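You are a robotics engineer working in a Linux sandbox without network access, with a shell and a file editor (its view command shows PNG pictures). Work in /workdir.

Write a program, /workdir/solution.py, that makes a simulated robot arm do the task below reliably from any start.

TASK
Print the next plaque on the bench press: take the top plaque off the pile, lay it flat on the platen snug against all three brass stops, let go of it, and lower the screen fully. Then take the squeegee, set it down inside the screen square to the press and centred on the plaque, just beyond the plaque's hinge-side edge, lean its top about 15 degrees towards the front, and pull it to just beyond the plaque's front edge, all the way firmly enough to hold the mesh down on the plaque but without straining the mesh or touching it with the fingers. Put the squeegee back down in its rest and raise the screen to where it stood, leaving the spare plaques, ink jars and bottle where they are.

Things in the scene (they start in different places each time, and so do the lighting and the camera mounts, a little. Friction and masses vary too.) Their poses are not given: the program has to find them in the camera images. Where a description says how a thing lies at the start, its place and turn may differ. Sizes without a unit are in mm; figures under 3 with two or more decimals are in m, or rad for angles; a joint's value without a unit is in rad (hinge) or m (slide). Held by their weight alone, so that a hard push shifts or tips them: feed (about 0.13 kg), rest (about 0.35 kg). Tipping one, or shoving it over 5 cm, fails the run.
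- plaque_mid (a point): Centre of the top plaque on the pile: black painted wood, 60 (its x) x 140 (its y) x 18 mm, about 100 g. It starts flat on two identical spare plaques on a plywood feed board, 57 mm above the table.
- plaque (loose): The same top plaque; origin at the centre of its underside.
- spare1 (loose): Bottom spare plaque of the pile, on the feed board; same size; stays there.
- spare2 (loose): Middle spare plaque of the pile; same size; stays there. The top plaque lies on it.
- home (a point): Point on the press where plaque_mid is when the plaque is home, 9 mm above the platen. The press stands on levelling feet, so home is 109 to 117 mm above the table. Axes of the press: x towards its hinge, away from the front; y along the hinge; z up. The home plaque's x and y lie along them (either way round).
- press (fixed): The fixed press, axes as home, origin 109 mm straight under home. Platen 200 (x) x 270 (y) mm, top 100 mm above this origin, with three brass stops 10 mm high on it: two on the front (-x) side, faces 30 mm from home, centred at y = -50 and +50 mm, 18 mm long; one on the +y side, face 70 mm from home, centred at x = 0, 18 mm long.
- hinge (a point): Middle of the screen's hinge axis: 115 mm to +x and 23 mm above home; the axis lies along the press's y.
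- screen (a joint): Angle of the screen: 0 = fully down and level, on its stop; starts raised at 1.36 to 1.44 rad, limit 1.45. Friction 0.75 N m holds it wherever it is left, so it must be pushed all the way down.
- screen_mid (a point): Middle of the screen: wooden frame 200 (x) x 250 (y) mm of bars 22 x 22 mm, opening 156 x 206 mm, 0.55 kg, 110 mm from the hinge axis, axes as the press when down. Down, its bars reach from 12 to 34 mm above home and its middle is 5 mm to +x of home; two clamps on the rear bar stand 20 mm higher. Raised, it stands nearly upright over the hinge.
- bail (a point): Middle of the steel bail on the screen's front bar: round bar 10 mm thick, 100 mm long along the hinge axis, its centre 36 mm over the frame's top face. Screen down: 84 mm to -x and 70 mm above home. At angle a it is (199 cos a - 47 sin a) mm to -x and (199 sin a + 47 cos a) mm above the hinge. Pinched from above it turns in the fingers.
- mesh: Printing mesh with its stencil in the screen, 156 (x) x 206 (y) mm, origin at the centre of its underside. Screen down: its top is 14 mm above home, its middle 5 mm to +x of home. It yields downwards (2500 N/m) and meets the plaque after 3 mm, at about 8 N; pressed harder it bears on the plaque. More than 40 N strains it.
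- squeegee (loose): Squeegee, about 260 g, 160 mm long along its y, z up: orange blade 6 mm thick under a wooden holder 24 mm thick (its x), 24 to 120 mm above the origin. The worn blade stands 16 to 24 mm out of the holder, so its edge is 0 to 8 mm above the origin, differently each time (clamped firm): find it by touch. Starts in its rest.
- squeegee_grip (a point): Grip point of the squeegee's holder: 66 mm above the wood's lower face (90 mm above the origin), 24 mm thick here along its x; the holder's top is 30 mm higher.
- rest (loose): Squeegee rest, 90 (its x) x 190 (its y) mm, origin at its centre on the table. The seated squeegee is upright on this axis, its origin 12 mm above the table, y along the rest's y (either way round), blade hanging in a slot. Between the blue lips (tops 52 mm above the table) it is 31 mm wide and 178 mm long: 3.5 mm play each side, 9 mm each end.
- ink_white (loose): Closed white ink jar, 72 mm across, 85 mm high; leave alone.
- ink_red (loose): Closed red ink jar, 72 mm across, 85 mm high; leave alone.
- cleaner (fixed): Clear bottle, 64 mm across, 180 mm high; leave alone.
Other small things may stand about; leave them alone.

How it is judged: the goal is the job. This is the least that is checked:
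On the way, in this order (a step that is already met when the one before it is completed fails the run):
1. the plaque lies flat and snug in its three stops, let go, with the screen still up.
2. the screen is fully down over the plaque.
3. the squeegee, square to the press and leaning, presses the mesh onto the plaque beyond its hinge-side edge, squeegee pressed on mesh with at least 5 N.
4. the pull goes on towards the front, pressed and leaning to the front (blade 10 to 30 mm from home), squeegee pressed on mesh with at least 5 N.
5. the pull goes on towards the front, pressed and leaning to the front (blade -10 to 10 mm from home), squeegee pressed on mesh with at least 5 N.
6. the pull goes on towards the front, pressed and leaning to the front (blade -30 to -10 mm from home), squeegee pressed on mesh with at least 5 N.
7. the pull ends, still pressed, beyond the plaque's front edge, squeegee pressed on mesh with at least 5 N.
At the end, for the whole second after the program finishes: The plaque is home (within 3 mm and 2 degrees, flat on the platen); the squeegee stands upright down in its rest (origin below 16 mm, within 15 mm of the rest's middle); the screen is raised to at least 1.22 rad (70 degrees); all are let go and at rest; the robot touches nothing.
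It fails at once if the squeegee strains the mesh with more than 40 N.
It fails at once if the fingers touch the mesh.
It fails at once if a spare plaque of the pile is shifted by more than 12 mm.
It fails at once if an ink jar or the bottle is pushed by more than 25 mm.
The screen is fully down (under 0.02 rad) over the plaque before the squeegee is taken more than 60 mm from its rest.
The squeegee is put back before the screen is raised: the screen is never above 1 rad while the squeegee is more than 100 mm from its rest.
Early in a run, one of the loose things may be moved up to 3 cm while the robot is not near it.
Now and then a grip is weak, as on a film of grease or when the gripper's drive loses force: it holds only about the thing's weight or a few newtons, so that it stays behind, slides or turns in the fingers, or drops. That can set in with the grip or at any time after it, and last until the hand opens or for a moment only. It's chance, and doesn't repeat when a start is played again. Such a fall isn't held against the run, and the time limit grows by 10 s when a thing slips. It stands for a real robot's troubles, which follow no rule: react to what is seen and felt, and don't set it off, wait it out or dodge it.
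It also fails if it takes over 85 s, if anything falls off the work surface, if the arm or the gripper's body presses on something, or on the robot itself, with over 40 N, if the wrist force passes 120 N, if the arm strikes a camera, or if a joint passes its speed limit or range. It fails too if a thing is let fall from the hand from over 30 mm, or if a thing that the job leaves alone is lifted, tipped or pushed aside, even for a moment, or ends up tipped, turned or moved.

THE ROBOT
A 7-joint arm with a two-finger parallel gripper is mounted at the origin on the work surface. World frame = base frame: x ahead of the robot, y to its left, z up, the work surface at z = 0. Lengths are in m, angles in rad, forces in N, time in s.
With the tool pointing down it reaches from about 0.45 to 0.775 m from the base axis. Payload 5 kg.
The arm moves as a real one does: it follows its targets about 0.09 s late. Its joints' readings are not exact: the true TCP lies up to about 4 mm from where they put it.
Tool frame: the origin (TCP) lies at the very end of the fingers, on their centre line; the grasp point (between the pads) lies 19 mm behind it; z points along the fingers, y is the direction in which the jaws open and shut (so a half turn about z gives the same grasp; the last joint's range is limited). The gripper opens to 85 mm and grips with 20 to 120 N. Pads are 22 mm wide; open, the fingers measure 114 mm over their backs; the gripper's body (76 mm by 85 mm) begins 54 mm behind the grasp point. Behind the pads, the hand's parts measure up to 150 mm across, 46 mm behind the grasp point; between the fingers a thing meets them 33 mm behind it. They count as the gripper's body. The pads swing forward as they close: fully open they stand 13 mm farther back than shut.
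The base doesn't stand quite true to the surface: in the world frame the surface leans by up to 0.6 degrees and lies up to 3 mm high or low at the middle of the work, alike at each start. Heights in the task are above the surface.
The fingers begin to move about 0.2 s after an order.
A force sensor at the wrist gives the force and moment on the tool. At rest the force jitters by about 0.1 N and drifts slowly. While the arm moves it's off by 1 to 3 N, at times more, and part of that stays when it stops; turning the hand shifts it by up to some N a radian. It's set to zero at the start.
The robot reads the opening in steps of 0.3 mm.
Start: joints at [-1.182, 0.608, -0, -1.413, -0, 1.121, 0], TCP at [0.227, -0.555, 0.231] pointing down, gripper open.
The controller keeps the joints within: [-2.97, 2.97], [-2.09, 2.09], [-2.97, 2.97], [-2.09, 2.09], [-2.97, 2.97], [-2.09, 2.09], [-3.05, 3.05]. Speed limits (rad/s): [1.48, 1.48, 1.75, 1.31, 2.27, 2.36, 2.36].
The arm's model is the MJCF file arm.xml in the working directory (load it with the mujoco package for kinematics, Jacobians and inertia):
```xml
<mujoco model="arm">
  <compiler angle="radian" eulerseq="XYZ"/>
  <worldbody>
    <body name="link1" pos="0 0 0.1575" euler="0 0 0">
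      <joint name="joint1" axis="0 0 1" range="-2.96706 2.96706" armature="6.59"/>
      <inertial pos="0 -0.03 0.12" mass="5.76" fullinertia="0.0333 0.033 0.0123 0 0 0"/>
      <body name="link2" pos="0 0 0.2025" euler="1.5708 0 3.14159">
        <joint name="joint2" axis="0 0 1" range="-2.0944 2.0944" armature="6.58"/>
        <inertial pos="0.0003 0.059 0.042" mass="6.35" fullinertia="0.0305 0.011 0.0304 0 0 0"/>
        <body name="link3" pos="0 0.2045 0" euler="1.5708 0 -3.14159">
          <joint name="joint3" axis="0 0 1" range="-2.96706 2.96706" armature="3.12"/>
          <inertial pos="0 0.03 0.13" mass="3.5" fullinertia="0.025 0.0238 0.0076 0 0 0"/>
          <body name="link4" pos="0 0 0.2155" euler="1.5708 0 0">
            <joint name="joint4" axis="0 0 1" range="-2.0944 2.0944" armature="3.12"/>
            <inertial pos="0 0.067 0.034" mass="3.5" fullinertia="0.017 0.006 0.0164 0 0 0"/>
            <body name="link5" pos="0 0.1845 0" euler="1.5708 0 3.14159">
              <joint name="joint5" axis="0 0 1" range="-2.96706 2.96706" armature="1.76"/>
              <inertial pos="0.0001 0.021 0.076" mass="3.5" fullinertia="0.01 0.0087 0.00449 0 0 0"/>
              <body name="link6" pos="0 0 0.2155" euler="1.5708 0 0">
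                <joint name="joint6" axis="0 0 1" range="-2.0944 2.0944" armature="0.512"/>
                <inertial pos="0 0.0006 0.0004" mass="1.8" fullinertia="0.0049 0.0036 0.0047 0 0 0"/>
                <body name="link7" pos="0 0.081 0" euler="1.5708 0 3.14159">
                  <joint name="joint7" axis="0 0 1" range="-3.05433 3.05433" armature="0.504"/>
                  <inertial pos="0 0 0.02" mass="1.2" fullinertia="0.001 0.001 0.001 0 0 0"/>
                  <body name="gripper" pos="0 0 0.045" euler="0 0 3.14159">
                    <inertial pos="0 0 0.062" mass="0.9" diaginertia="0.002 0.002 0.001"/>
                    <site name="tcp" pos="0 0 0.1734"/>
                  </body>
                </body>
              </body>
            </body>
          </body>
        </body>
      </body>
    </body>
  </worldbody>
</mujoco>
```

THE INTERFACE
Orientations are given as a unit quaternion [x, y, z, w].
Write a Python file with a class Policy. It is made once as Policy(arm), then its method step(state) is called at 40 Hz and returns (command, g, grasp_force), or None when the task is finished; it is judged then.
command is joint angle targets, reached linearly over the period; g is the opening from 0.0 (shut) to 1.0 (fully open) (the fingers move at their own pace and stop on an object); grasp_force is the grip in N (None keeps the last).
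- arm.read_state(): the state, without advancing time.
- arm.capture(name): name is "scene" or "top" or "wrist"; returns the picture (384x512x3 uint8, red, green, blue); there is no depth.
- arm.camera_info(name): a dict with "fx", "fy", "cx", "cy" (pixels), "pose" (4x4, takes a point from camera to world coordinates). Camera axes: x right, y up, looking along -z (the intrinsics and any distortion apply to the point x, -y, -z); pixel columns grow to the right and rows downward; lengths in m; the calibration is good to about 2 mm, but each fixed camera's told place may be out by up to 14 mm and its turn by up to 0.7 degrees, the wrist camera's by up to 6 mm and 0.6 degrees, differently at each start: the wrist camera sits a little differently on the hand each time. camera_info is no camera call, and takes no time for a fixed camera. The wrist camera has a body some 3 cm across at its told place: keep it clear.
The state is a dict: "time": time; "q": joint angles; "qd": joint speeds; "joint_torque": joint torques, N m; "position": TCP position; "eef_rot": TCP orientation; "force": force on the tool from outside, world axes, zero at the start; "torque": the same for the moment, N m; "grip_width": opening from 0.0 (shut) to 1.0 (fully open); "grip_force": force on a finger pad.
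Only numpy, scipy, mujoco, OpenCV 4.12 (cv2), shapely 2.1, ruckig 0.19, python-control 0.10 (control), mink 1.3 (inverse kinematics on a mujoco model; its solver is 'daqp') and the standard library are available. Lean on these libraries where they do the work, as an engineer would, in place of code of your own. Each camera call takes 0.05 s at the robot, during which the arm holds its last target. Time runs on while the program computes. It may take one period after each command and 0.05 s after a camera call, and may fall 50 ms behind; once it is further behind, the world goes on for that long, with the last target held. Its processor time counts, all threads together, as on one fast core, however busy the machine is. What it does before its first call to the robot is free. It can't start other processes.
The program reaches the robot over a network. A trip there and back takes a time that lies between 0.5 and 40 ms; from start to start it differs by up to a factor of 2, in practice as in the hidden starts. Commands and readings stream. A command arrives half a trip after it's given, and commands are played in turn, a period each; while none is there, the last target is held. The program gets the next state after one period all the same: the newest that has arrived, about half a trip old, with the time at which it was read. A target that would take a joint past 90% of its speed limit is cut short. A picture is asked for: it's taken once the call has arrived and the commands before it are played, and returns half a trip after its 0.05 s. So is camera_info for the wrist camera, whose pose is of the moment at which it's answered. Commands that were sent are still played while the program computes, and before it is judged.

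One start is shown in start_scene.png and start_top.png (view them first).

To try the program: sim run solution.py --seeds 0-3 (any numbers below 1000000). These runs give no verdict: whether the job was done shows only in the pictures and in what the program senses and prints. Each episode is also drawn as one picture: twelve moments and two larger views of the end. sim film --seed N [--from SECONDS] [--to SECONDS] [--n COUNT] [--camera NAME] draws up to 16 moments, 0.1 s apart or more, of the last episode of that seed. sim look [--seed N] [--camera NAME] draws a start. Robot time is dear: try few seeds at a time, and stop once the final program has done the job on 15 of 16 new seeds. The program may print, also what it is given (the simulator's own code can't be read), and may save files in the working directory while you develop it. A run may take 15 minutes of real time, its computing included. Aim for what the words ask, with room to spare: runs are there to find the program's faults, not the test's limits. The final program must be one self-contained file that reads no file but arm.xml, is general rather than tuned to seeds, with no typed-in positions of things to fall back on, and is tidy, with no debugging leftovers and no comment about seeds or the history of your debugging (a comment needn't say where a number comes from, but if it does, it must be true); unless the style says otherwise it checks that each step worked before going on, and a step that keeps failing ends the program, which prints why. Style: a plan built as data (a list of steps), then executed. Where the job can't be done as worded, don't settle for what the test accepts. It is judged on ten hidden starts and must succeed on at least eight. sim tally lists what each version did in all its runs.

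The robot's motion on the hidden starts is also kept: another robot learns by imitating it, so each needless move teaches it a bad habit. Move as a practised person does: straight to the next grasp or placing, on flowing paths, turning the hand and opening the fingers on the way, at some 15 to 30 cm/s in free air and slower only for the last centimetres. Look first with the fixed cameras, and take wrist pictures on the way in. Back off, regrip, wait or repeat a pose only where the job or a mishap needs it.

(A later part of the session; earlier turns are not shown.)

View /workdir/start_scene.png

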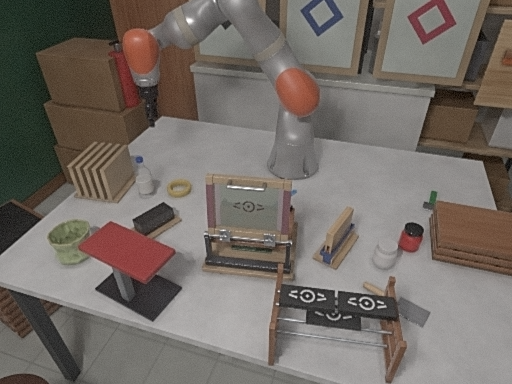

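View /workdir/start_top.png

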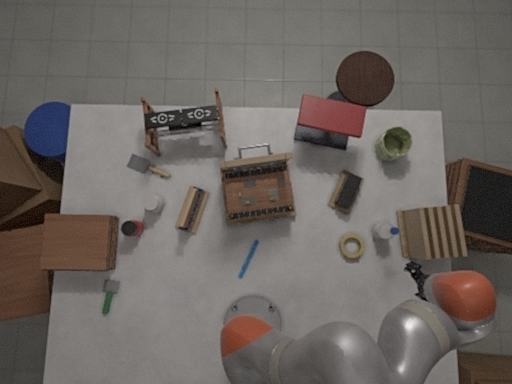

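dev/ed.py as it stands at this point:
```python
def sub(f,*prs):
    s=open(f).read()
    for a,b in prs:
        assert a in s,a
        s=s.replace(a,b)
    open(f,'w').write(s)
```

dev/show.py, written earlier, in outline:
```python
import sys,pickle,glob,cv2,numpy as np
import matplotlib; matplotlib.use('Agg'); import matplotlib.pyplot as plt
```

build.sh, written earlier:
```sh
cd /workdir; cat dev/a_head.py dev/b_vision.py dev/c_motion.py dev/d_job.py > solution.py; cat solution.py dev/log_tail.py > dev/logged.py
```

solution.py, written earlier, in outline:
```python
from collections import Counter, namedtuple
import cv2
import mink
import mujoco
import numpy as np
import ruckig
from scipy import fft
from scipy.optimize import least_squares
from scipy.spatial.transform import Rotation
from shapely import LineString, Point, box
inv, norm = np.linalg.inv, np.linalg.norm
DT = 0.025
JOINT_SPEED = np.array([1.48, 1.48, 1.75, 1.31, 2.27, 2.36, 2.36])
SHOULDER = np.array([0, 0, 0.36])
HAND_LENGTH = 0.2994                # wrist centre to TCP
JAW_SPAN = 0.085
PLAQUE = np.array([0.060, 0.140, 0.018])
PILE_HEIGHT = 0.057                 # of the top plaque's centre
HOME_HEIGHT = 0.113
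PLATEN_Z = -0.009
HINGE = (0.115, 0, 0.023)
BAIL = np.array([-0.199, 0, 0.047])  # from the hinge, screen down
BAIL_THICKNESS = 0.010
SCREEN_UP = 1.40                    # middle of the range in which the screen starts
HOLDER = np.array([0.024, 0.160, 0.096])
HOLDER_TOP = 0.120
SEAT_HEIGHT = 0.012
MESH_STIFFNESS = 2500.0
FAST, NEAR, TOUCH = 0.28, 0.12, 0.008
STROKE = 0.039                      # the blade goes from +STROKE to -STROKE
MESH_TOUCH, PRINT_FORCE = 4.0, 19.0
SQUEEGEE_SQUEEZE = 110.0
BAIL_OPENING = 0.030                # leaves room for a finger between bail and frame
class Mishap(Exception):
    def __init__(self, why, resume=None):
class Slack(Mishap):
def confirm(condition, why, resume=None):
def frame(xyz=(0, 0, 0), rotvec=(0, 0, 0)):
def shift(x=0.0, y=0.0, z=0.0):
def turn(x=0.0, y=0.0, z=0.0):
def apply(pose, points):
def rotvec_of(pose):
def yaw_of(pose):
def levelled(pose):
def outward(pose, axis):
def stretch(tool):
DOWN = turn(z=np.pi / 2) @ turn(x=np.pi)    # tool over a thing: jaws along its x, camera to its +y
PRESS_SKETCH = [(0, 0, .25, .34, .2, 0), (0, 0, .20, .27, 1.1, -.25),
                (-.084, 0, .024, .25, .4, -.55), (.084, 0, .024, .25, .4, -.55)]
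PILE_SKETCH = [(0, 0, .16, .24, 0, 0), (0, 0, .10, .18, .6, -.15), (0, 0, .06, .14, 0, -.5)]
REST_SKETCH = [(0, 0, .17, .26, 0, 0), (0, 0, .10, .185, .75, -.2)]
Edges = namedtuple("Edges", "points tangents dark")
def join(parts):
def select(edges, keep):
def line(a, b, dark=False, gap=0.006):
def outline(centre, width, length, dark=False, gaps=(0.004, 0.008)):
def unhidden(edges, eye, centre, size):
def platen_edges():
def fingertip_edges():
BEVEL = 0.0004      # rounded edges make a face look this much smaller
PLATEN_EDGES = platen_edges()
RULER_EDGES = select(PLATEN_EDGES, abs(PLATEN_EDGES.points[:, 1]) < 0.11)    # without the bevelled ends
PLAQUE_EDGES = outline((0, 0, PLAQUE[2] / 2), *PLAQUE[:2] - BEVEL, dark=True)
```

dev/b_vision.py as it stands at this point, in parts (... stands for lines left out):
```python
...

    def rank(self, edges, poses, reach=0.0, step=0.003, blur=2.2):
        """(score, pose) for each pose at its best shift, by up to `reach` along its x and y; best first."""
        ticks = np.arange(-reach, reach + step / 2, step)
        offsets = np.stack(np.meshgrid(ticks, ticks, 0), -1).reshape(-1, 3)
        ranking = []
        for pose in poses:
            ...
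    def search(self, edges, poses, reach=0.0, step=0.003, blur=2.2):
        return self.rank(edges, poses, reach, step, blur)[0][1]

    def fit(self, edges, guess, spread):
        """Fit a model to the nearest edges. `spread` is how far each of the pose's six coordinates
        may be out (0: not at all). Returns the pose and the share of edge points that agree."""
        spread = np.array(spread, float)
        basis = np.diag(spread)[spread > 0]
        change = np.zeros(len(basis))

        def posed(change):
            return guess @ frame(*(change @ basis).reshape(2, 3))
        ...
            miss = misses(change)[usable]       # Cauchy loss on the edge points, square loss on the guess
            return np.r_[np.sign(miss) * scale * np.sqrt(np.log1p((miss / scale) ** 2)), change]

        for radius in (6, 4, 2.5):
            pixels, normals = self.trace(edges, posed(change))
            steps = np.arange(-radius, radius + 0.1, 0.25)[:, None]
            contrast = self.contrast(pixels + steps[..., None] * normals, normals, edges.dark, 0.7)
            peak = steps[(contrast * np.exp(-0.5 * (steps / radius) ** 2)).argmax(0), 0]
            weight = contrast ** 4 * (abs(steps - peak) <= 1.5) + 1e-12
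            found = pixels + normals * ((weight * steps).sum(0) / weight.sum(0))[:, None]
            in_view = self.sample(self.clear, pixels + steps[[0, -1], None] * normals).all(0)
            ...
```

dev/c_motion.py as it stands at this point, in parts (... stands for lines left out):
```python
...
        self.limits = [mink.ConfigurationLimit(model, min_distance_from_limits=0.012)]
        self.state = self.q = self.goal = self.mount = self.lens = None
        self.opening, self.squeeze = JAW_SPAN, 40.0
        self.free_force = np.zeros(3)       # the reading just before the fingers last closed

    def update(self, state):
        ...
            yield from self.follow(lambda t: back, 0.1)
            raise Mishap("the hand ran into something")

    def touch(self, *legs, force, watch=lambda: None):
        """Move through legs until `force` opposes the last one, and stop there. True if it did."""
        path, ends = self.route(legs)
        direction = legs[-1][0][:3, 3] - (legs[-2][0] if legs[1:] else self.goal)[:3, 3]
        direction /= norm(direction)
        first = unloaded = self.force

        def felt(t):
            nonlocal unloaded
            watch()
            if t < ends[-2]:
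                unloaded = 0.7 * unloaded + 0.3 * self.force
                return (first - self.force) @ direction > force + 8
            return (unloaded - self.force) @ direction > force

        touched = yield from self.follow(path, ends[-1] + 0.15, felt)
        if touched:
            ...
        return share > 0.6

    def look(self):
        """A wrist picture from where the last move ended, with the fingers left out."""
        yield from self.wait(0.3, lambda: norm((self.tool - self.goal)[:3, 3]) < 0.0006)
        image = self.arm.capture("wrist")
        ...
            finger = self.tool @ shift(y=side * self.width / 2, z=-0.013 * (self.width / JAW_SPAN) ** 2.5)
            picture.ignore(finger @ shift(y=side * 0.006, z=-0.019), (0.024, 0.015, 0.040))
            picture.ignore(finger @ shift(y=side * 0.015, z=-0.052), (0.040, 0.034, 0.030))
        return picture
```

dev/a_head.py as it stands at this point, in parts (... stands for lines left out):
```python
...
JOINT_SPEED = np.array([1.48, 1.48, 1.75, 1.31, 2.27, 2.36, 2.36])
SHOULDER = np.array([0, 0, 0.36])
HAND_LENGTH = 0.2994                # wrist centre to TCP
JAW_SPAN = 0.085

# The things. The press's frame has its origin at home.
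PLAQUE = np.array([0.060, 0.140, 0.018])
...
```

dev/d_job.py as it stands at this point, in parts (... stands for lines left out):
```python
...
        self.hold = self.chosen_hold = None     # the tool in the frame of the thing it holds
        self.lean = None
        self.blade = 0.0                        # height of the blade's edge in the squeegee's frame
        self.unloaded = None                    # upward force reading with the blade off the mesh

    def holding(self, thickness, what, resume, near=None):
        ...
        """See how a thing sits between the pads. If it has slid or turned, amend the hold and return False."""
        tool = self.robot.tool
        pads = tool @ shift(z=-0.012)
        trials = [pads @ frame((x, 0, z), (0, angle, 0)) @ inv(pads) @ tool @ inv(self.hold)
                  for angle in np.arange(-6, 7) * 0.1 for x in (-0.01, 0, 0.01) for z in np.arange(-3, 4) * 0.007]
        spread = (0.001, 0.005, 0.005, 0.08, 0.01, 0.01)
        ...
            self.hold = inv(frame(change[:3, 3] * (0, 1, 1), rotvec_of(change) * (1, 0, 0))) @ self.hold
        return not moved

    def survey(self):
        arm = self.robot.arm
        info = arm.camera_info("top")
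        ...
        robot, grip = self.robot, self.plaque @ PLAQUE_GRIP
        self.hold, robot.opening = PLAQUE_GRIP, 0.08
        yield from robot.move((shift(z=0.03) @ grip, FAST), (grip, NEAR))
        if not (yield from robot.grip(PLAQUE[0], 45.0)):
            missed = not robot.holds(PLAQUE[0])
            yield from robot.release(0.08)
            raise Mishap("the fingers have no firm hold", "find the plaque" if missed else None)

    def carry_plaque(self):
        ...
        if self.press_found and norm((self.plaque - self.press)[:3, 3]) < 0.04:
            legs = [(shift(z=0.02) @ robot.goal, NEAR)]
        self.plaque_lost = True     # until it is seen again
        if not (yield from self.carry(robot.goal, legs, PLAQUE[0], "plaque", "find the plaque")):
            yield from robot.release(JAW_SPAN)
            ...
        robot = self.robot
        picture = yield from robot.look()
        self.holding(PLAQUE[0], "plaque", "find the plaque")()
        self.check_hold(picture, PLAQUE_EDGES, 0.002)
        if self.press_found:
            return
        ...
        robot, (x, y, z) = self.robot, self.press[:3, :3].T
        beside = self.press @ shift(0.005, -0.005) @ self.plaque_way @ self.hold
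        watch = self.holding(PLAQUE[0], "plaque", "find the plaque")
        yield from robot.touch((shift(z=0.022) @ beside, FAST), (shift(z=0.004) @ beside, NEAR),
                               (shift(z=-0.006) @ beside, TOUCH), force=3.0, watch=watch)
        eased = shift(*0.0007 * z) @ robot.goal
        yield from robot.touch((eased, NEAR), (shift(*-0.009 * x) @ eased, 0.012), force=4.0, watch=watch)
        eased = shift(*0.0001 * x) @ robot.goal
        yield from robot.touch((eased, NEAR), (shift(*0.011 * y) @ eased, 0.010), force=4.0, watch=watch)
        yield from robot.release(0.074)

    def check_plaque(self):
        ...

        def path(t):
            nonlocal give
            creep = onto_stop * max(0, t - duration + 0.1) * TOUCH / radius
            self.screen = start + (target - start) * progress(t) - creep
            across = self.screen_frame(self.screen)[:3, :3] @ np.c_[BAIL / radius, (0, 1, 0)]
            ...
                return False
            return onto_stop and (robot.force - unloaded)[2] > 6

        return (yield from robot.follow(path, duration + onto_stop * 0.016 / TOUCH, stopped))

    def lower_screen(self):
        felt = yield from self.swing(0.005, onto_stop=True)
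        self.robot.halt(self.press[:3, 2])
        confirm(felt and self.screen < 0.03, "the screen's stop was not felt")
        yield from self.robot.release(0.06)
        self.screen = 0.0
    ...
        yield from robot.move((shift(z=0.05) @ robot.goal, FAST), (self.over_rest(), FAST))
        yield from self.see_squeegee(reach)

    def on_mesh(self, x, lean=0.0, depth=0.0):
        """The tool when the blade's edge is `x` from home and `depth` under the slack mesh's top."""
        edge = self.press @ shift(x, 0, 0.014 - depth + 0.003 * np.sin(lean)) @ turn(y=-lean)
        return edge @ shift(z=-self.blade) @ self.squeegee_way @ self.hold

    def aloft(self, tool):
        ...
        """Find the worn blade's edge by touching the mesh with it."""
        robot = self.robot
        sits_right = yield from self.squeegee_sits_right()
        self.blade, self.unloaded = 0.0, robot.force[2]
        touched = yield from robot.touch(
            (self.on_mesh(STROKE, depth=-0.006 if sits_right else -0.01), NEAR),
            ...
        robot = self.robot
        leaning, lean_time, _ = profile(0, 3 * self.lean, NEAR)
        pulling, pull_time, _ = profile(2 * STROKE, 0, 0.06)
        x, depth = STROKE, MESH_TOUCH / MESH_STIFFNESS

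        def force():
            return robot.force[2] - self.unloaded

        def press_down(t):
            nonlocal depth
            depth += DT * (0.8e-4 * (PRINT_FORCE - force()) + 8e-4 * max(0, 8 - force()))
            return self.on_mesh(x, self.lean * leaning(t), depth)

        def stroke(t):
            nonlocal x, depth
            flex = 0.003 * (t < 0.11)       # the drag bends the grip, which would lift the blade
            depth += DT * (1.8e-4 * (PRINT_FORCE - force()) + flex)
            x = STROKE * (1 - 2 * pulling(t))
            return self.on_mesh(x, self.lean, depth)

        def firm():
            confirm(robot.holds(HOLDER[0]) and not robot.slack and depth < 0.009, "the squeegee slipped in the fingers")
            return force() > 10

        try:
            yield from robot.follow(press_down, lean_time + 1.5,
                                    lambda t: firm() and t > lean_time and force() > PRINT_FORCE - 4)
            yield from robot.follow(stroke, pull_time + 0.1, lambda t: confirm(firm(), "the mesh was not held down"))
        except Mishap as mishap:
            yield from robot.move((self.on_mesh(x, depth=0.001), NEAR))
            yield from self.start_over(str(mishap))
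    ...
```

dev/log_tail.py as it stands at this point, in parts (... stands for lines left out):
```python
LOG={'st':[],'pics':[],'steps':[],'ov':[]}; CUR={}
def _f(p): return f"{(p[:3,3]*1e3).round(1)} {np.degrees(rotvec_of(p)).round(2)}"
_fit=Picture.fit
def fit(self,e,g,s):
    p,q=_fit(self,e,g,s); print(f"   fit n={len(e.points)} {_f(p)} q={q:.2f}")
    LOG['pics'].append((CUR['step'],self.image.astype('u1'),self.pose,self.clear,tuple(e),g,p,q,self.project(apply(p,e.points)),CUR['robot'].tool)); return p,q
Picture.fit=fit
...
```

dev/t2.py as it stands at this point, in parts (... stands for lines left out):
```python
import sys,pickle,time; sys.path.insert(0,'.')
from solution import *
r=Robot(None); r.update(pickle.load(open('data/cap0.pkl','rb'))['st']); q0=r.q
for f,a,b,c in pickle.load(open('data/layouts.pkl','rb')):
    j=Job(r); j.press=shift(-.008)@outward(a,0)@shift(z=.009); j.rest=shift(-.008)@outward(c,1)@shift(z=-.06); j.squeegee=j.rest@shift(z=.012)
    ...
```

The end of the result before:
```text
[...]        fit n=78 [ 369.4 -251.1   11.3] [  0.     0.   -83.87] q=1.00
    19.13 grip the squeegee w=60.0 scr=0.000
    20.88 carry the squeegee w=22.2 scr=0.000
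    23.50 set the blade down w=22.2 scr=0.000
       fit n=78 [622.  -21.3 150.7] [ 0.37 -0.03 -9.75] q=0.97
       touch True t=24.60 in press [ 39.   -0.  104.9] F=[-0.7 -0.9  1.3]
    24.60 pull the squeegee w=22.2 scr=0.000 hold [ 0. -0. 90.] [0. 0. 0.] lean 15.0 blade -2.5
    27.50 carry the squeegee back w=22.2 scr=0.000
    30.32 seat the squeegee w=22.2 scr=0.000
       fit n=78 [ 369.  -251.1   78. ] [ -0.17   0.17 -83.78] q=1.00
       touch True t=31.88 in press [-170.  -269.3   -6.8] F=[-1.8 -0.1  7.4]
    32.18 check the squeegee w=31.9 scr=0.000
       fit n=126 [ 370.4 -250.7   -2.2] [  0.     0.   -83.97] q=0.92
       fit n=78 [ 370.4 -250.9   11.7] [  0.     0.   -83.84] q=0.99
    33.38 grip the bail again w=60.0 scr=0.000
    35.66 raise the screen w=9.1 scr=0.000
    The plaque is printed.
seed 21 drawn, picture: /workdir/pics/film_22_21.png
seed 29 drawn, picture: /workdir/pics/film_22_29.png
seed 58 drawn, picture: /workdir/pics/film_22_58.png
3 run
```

```bash
cd /workdir; python dev/show.py 6 20 36; cp pics/m.png pics/m6.png;  python dev/show.py 8 11 19; cp pics/m.png pics/m8.png; python dev/show.py 7 4 17; python -c "
import cv2,numpy as np
cv2.imwrite('pics/w3.png',cv2.resize(cv2.imread('pics/w.png')[:384,512:],None,fx=2,fy=2,interpolation=2))"
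```

View /workdir/pics/m.png

View /workdir/pics/w3.png

View /workdir/pics/m6.png

View /workdir/pics/m8.png

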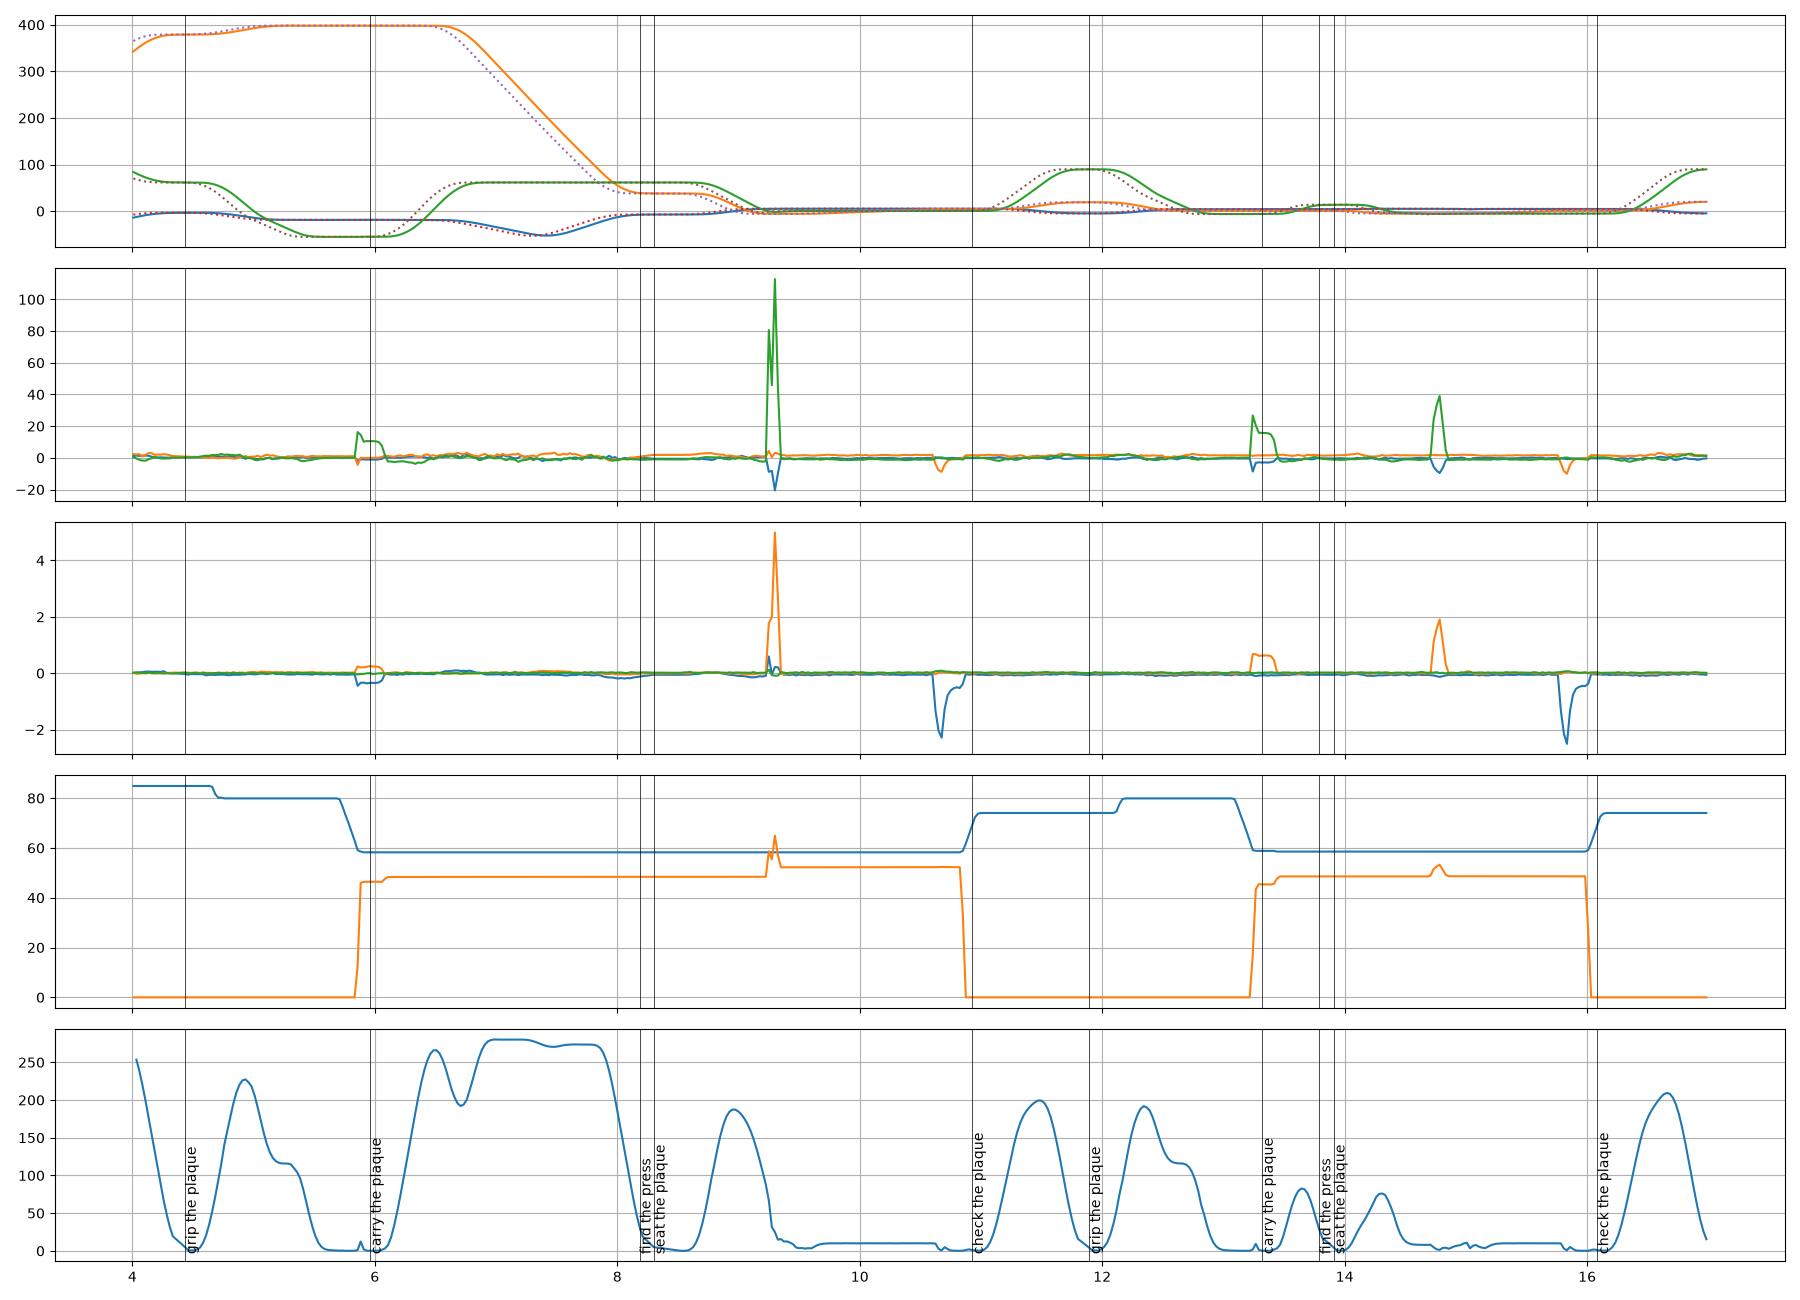

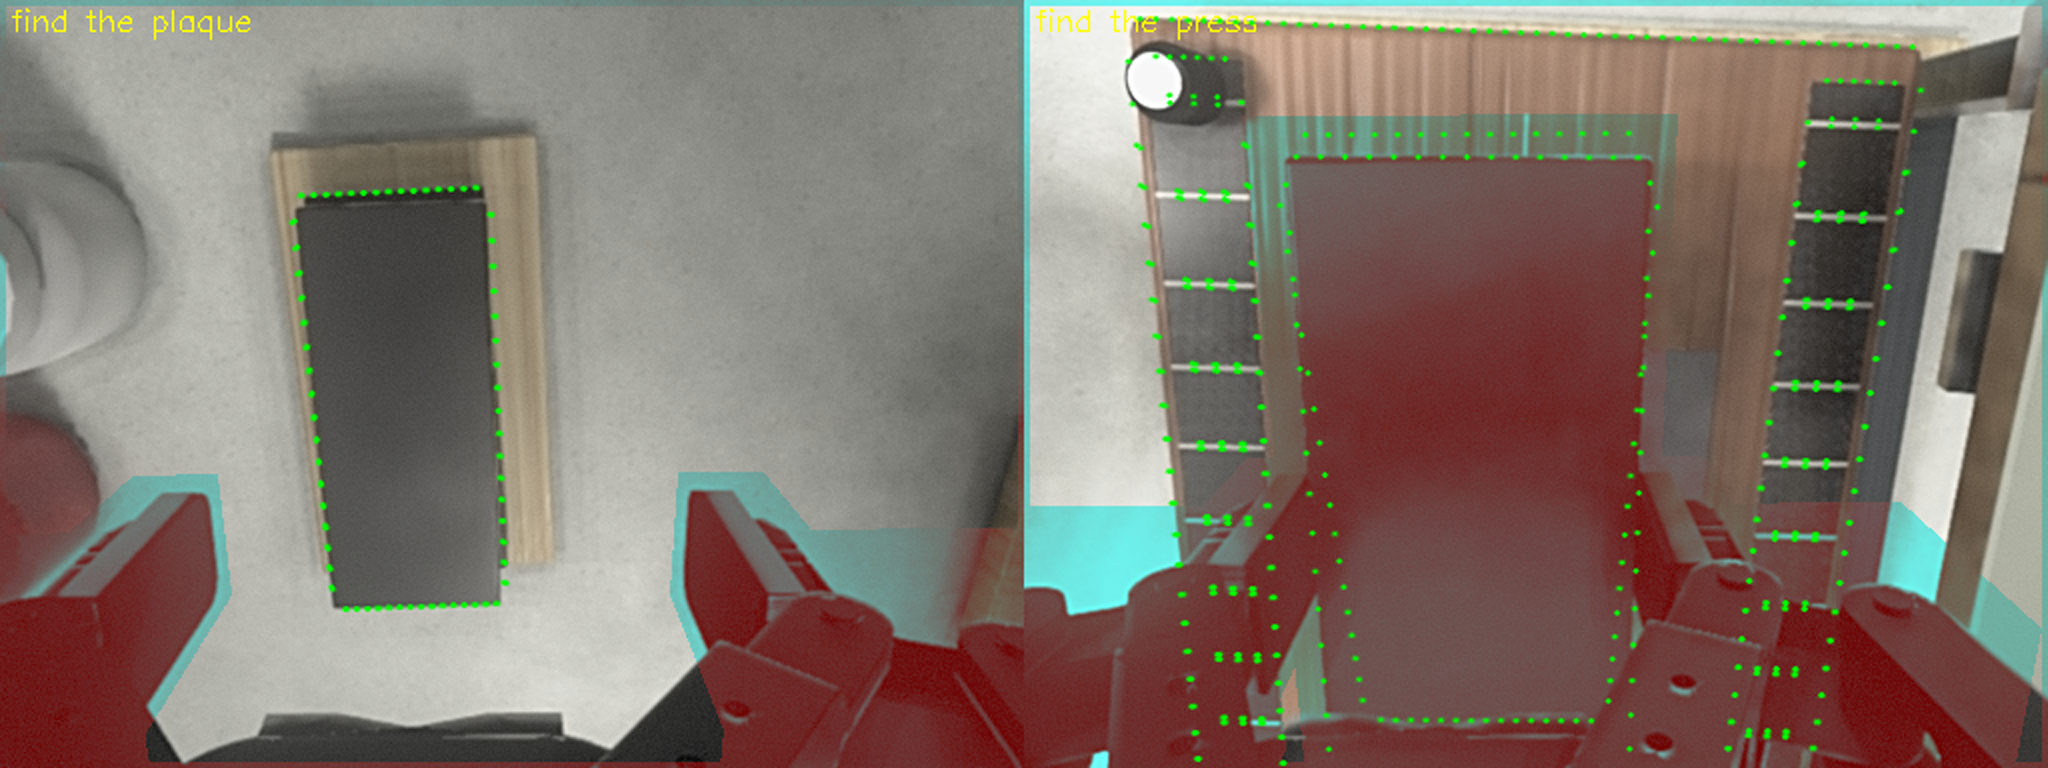

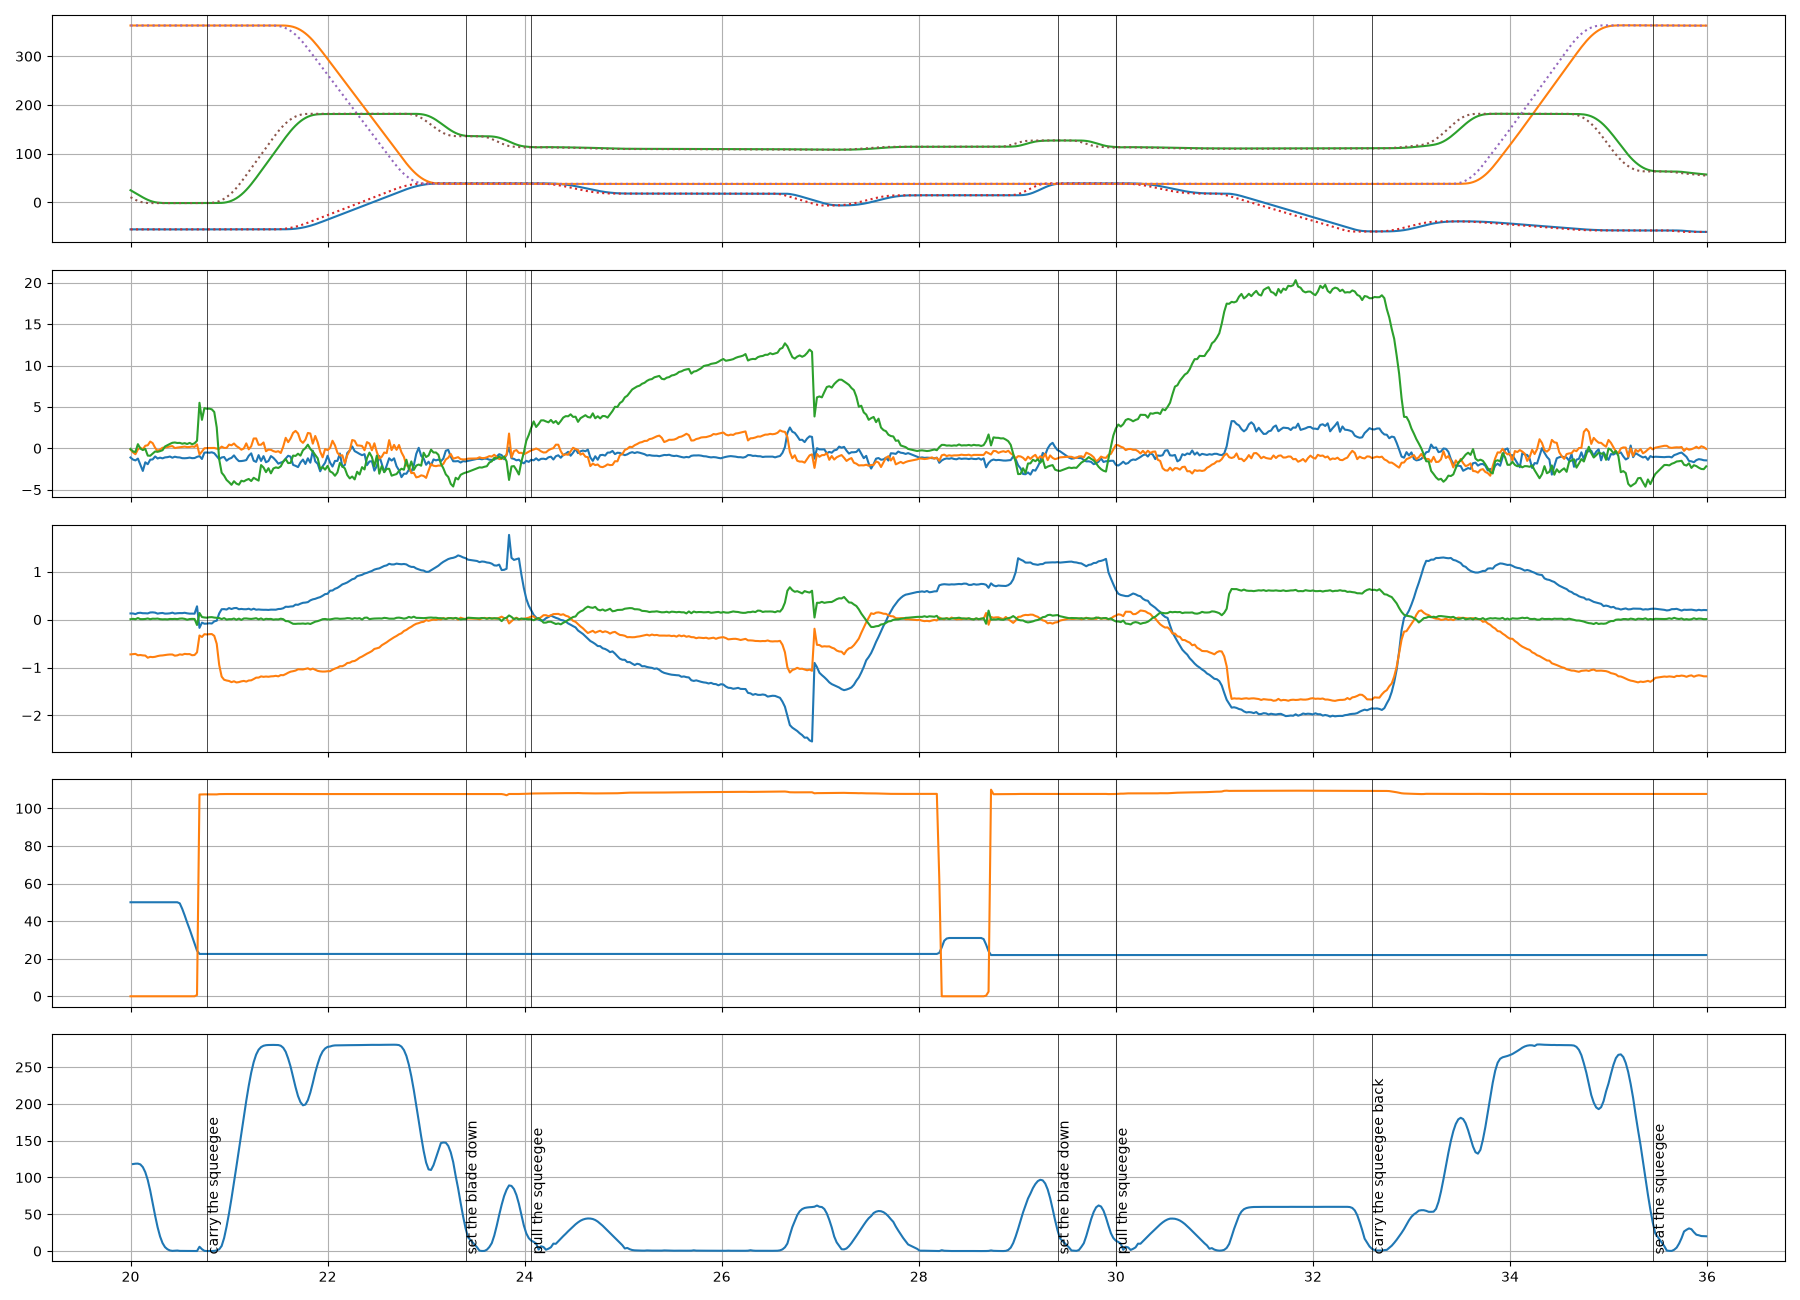

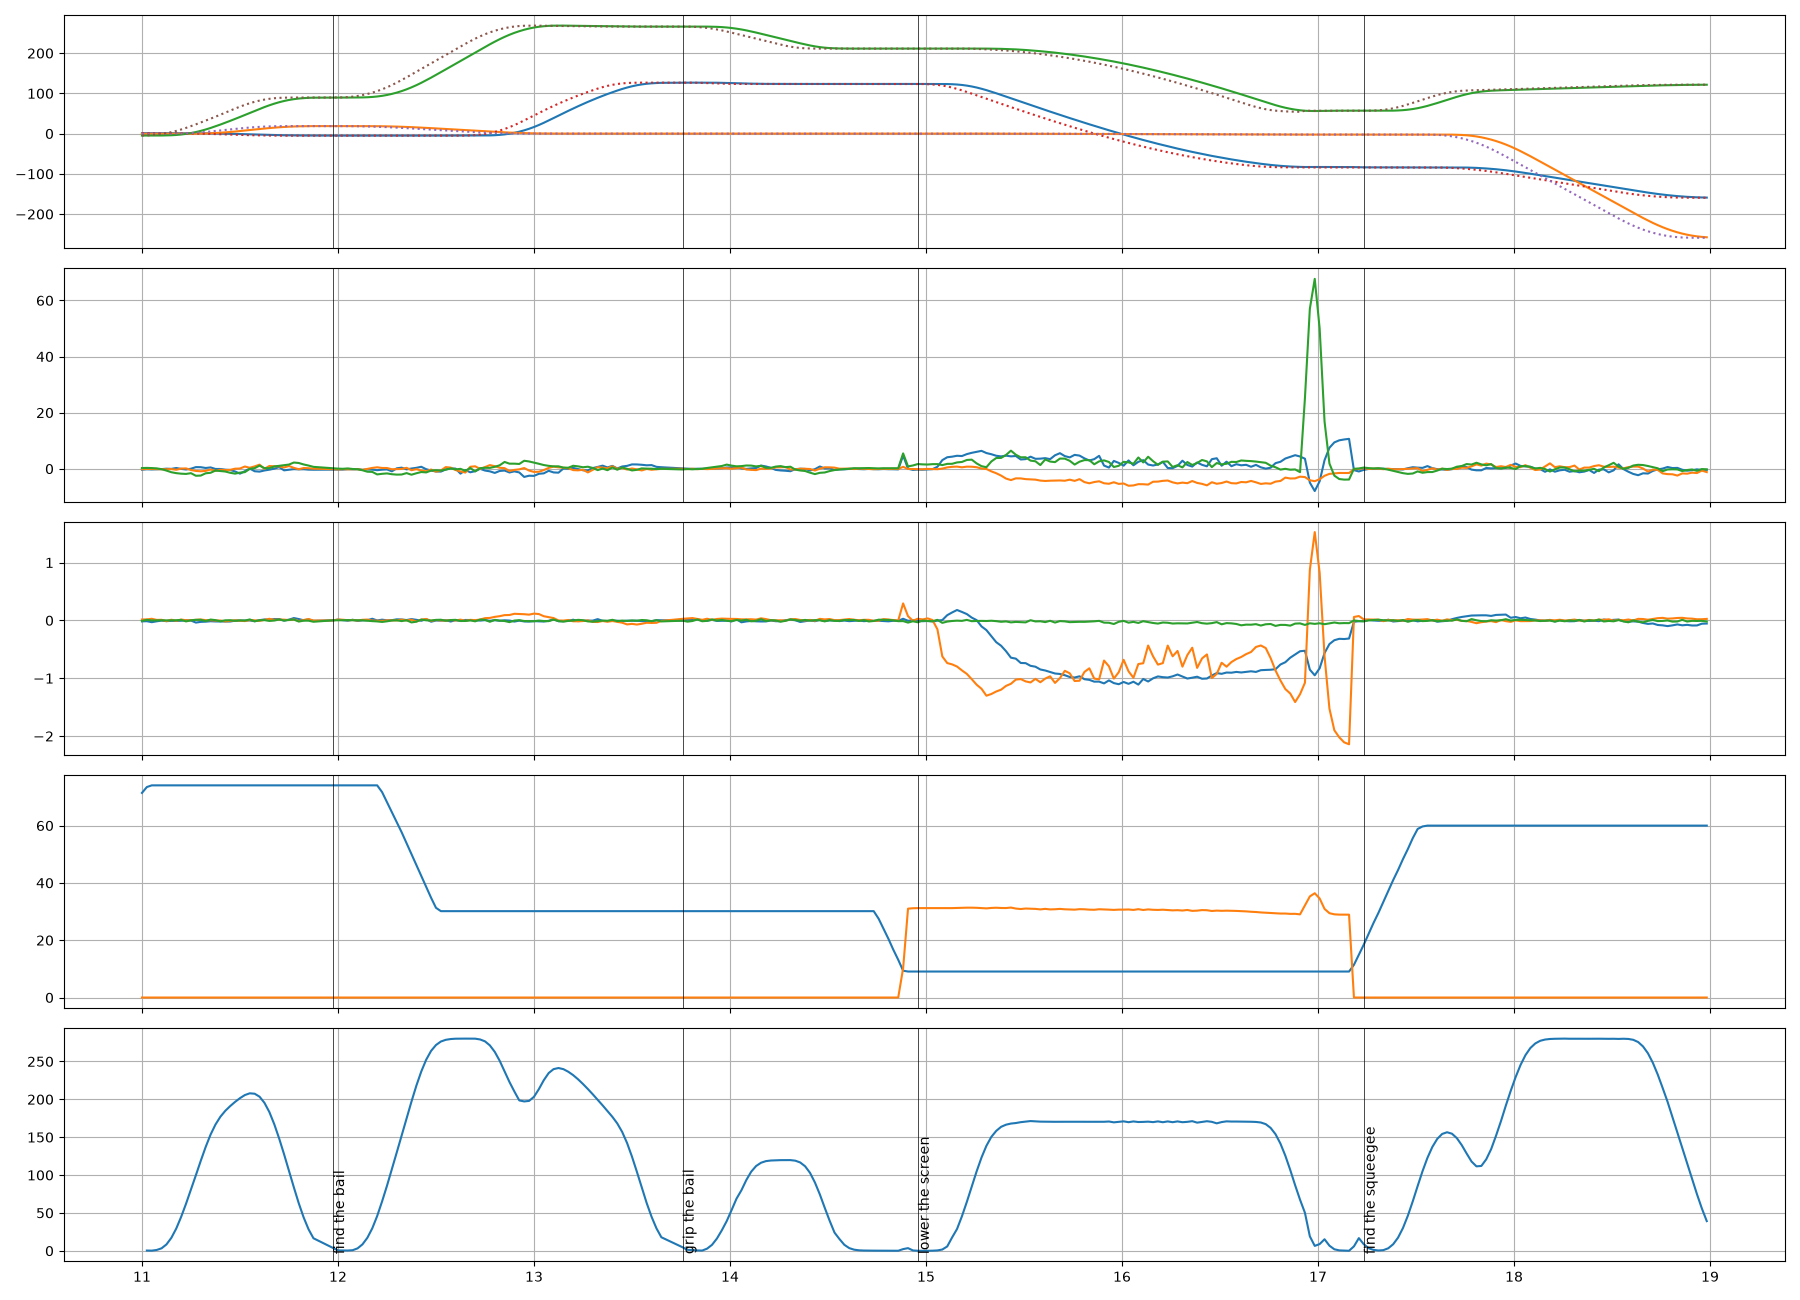

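```bash
cd /workdir; python - <<'E'
import sys; sys.path.insert(0,'dev')
from ed import sub
sub('dev/b_vision.py',("""        ticks = np.arange(-reach, reach + step / 2, step)
        offsets = np.stack(np.meshgrid(ticks, ticks, 0), -1)""","""        ticks = [np.arange(-span, span + step / 2, step) for span in np.broadcast_to(reach, 2)]
        offsets = np.stack(np.meshgrid(*ticks, 0), -1)"""),
("def fit(self, edges, guess, spread):","def fit(self, edges, guess, spread, innermost=False):"),
("""Fit a model to the nearest edges. `spread` is how far each of the pose's six coordinates
        may be out (0: not at all). Returns the pose and the share of edge points that agree.""","""Fit a model to the nearest edges, or an outline to the innermost ones. `spread` is how far each of the
        pose's six coordinates may be out (0: not at all). Returns the pose and the share of points that agree."""),
("for radius in (6, 4, 2.5)","for radius in (12, 8, 4, 2.5) if innermost else (6, 4, 2.5)"),
("""            weight = contrast ** 4""","""            if innermost:
                crests = (contrast[:-1] > 0.13) & (contrast[:-1] > contrast[1:])
                peak = np.where(crests.any(0), steps[crests.argmax(0), 0], peak)
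            weight = contrast ** 4"""),("normals, normals, edges.dark, 0.7)","normals, normals, dark, 0.7)"),
("        change = np.zeros(len(basis))\n","        change, dark = np.zeros(len(basis)), edges.dark & (not innermost)\n"))
sub('dev/c_motion.py',("""        return picture

""","""        picture.ignore(self.tool @ shift(z=-0.094), (0.040, 0.060, 0.032))
        picture.ignore(self.tool @ shift(z=-0.110), (0.078, 0.100, 0.020))
        return picture

"""),("with the fingers left out","with the hand left out"),
("def touch(self, *legs, force, watch=lambda: None):","def touch(self, *legs, force, watch, from_contact=False):"),
("""        first = unloaded = self.force

        def felt(t):
            nonlocal unloaded
            watch()
            if t < ends[-2]:
                unloaded = 0.7 * unloaded + 0.3 * self.force
                return (first - self.force) @ direction > force + 8
            return (unloaded - self.force) @ direction > force
""","""        first = self.force

        def felt(t):
            watch()
            if t < ends[-2] and not from_contact:
                self.free_force = 0.8 * self.free_force + 0.2 * self.force
                return (first - self.force) @ direction > force + 8
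            return t > 0.2 and (self.free_force - self.force) @ direction > force
"""),("""                self.free_force = 0.8 * self.free_force + 0.2 * self.force
""","""                self.free_force = 0.8 * self.free_force + 0.2 * np.clip(self.force, first - 2, first + 2)
"""),("the reading just before the fingers last closed","the force reading just before the last grip or touch"))
sub('dev/a_head.py',("JAW_SPAN = 0.085\n","SENSOR_SETBACK = 0.21               # force sensor to TCP\nJAW_SPAN = 0.085\n"))
s=open('dev/d_job.py').read()
a=s.index("        trials = [pads"); b=s.index("    def survey(")
s=s[:a]+'''        trials = [pads @ turn(y=angle) @ inv(pads) @ tool @ inv(self.hold) @ shift(z=z)
                  for angle in np.arange(-6, 7) * 0.1 for z in np.arange(-5, 6) * 0.004]
        spread = (0.001, 0.005, 0.005, 0.03, 0.01, 0.01)
        thing, share = picture.fit(edges, picture.search(edges, [tool @ inv(self.hold)], (0, 0.006), 0.001), spread)
        if share < 0.88:
            other = picture.fit(edges, picture.search(edges, trials, (0, 0.018), 0.001), spread)
            thing, share = other if other[1] > share + 0.08 else (thing, share)
        change = self.hold @ inv(tool) @ thing
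        angle = rotvec_of(change)[0]
        turned = abs(angle) > 0.05
        moved = share > 0.5 and (turned or norm(change[1:3, 3]) > tolerance)
        if moved:
            self.hold = inv(frame(change[:3, 3] * (0, 1, 1), (angle * turned, 0, 0))) @ self.hold
        return not moved

'''+s[b:]
open('dev/d_job.py','w').write(s)
sub('dev/d_job.py',("PLAQUE_EDGES, 0.002)","PLAQUE_EDGES, 0.001)"),("PLAQUE[0], 45.0","PLAQUE[0], 35.0"),
("(shift(z=0.022) @ beside, FAST), (shift(z=0.004) @ beside, NEAR)","(shift(z=0.02) @ beside, FAST), (shift(z=0.006) @ beside, 0.06)"),
("""        eased = shift(*0.0007 * z) @ robot.goal
        yield from robot.touch((eased, NEAR), (shift(*-0.009 * x) @ eased, 0.012), force=4.0, watch=watch)
        eased = shift(*0.0001 * x) @ robot.goal
        yield from robot.touch((eased, NEAR), (shift(*0.011 * y) @ eased, 0.010), force=4.0, watch=watch)
""","""        for ease, slide in ((0.0007 * z, -0.010 * x), (0.0001 * x, 0.012 * y)):
            eased = shift(*ease) @ robot.goal
            yield from robot.touch((eased, NEAR), (shift(*slide) @ eased, 0.012),
                                   force=5.0, watch=watch, from_contact=True)
"""),("self.swing(0.005,","self.swing(0.028,"),("* TOUCH / radius","* 0.011 / radius"),("onto_stop * 0.016 / TOUCH","onto_stop * 1.8"),("self.screen < 0.03","self.screen < 0.035"),
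("def on_mesh(self, x, lean=0.0, depth=0.0):","def on_mesh(self, x, lean=0.0, depth=0.0, roll=0.0):"),("@ turn(y=-lean)\n","@ turn(x=roll) @ turn(y=-lean)\n"),
("        self.unloaded = None                    # upward force reading with the blade off the mesh","        self.unloaded = None                    # force and moment readings with the blade off the mesh"),
("self.blade, self.unloaded = 0.0, robot.force[2]","self.blade, self.unloaded = 0.0, (robot.force, robot.moment)"),
("""        x, depth = STROKE, MESH_TOUCH / MESH_STIFFNESS

        def force():
            return robot.force[2] - self.unloaded

        def press_down(t):
            nonlocal depth
""","""        x, depth, roll = STROKE, MESH_TOUCH / MESH_STIFFNESS, 0.0

        def force():
            return (robot.force - self.unloaded[0])[2]

        def imbalance():
            \"\"\"Moment about the blade's middle, from one end bearing harder than the other.\"\"\"
            lever = apply(robot.tool, (0, 0, -SENSOR_SETBACK)) - (robot.tool @ inv(self.hold))[:3, 3]
            return (robot.moment - self.unloaded[1] + np.cross(lever, robot.force - self.unloaded[0])) @ self.press[:3, 0]

        def press_down(t):
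            nonlocal depth, roll
            roll += DT * 0.035 * imbalance()
"""),("leaning(t), depth)","leaning(t), depth, roll)"),("            nonlocal x, depth\n","            nonlocal x, depth, roll\n            roll += DT * 0.01 * imbalance()\n"),("self.on_mesh(x, self.lean, depth)","self.on_mesh(x, self.lean, depth, roll)"),
("""        try:
            yield from robot.follow(press_down, lean_time + 1.5,
                                    lambda t: firm() and t > lean_time and force() > PRINT_FORCE - 4)
""","""        def ready(t):
            return firm() and t > lean_time and force() > PRINT_FORCE - 4 and abs(imbalance()) < 0.045 * force()

        try:
            yield from robot.follow(press_down, lean_time + 2.5, ready)
"""),("return force() > 10","return force() > 8.5"),("flex = 0.003 *","flex = 0.004 *"))
sub('dev/c_motion.py',("""    @property
    def width""","""    @property
    def moment(self):
        return np.array(self.state["torque"])

    @property
    def width"""))
sub('dev/log_tail.py',("def fit(self,e,g,s):","def fit(self,e,g,s,**k):"),("_fit(self,e,g,s)","_fit(self,e,g,s,**k)"))
E
sh dev/build.sh; cat > dev/t7.py <<'E'
import sys,pickle,time; sys.path[:0]=['.','dev']
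from solution import *
from show import load
np.set_printoptions(suppress=True)
info=pickle.load(open('data/cap0.pkl','rb'))['wrist'][1]
for n in sys.argv[1:]:
  L=load(n); done=set()
  for name,im,pose,clear,e,g,p,q,uv,tool in L['pics']:
    if name in done: continue
    done.add(name); P=Picture(im,info,pose); P.clear=clear
    if name=='find the plaque':
        r,s=P.fit(PLAQUE_EDGES,p,(.005,.005,.008,0,0,.05),innermost=True)
        print(n,(p[:3,3]*1e3).round(1),(r[:3,3]*1e3).round(1),round(s,2),np.round([P.fit(select(PLAQUE_EDGES, PLAQUE_EDGES.tangents[:, a] != 0), r,(0.003, 0.003, 0.005, 0, 0, 0.03),innermost=True)[0][2,3]*1e3 for a in (0,1)],1))
  # sensor lever from side-stop contact
  for st,*_ in L['st']:
    f,t=st['force']@L['press'][:3,:3],st['torque']@L['press'][:3,:3]
    if f[1]<-9 and abs(f[2])<3 and st['time']<12.5: print('   lever',round(t[0]/f[1],3)); break
E
python dev/t7.py 2 4 5 6 7 8
```

```text
2 [ 500.1 -323.4   52.5] [ 500.1 -323.4   52.8] 0.94 [53.1 51.7]
   lever 0.197
4 [ 462.7 -326.4   57.8] [ 458.9 -325.2   52. ] 0.88 [52.4 49.7]
   lever 0.206
5 [433.9 373.   54.4] [431.6 374.4  50.3] 0.88 [50.7 48.9]
   lever 0.211
6 [ 531.5 -300.1   55.7] [ 529.4 -300.2   52.3] 0.77 [52.9 47.5]
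   lever 0.193
7 [473.3 356.9  59.5] [469.4 358.3  53.3] 0.72 [53.8 51.9]
8 [545.1 274.1  52.1] [544.7 274.4  50.4] 0.81 [51.8 45.9]
   lever 0.201
```

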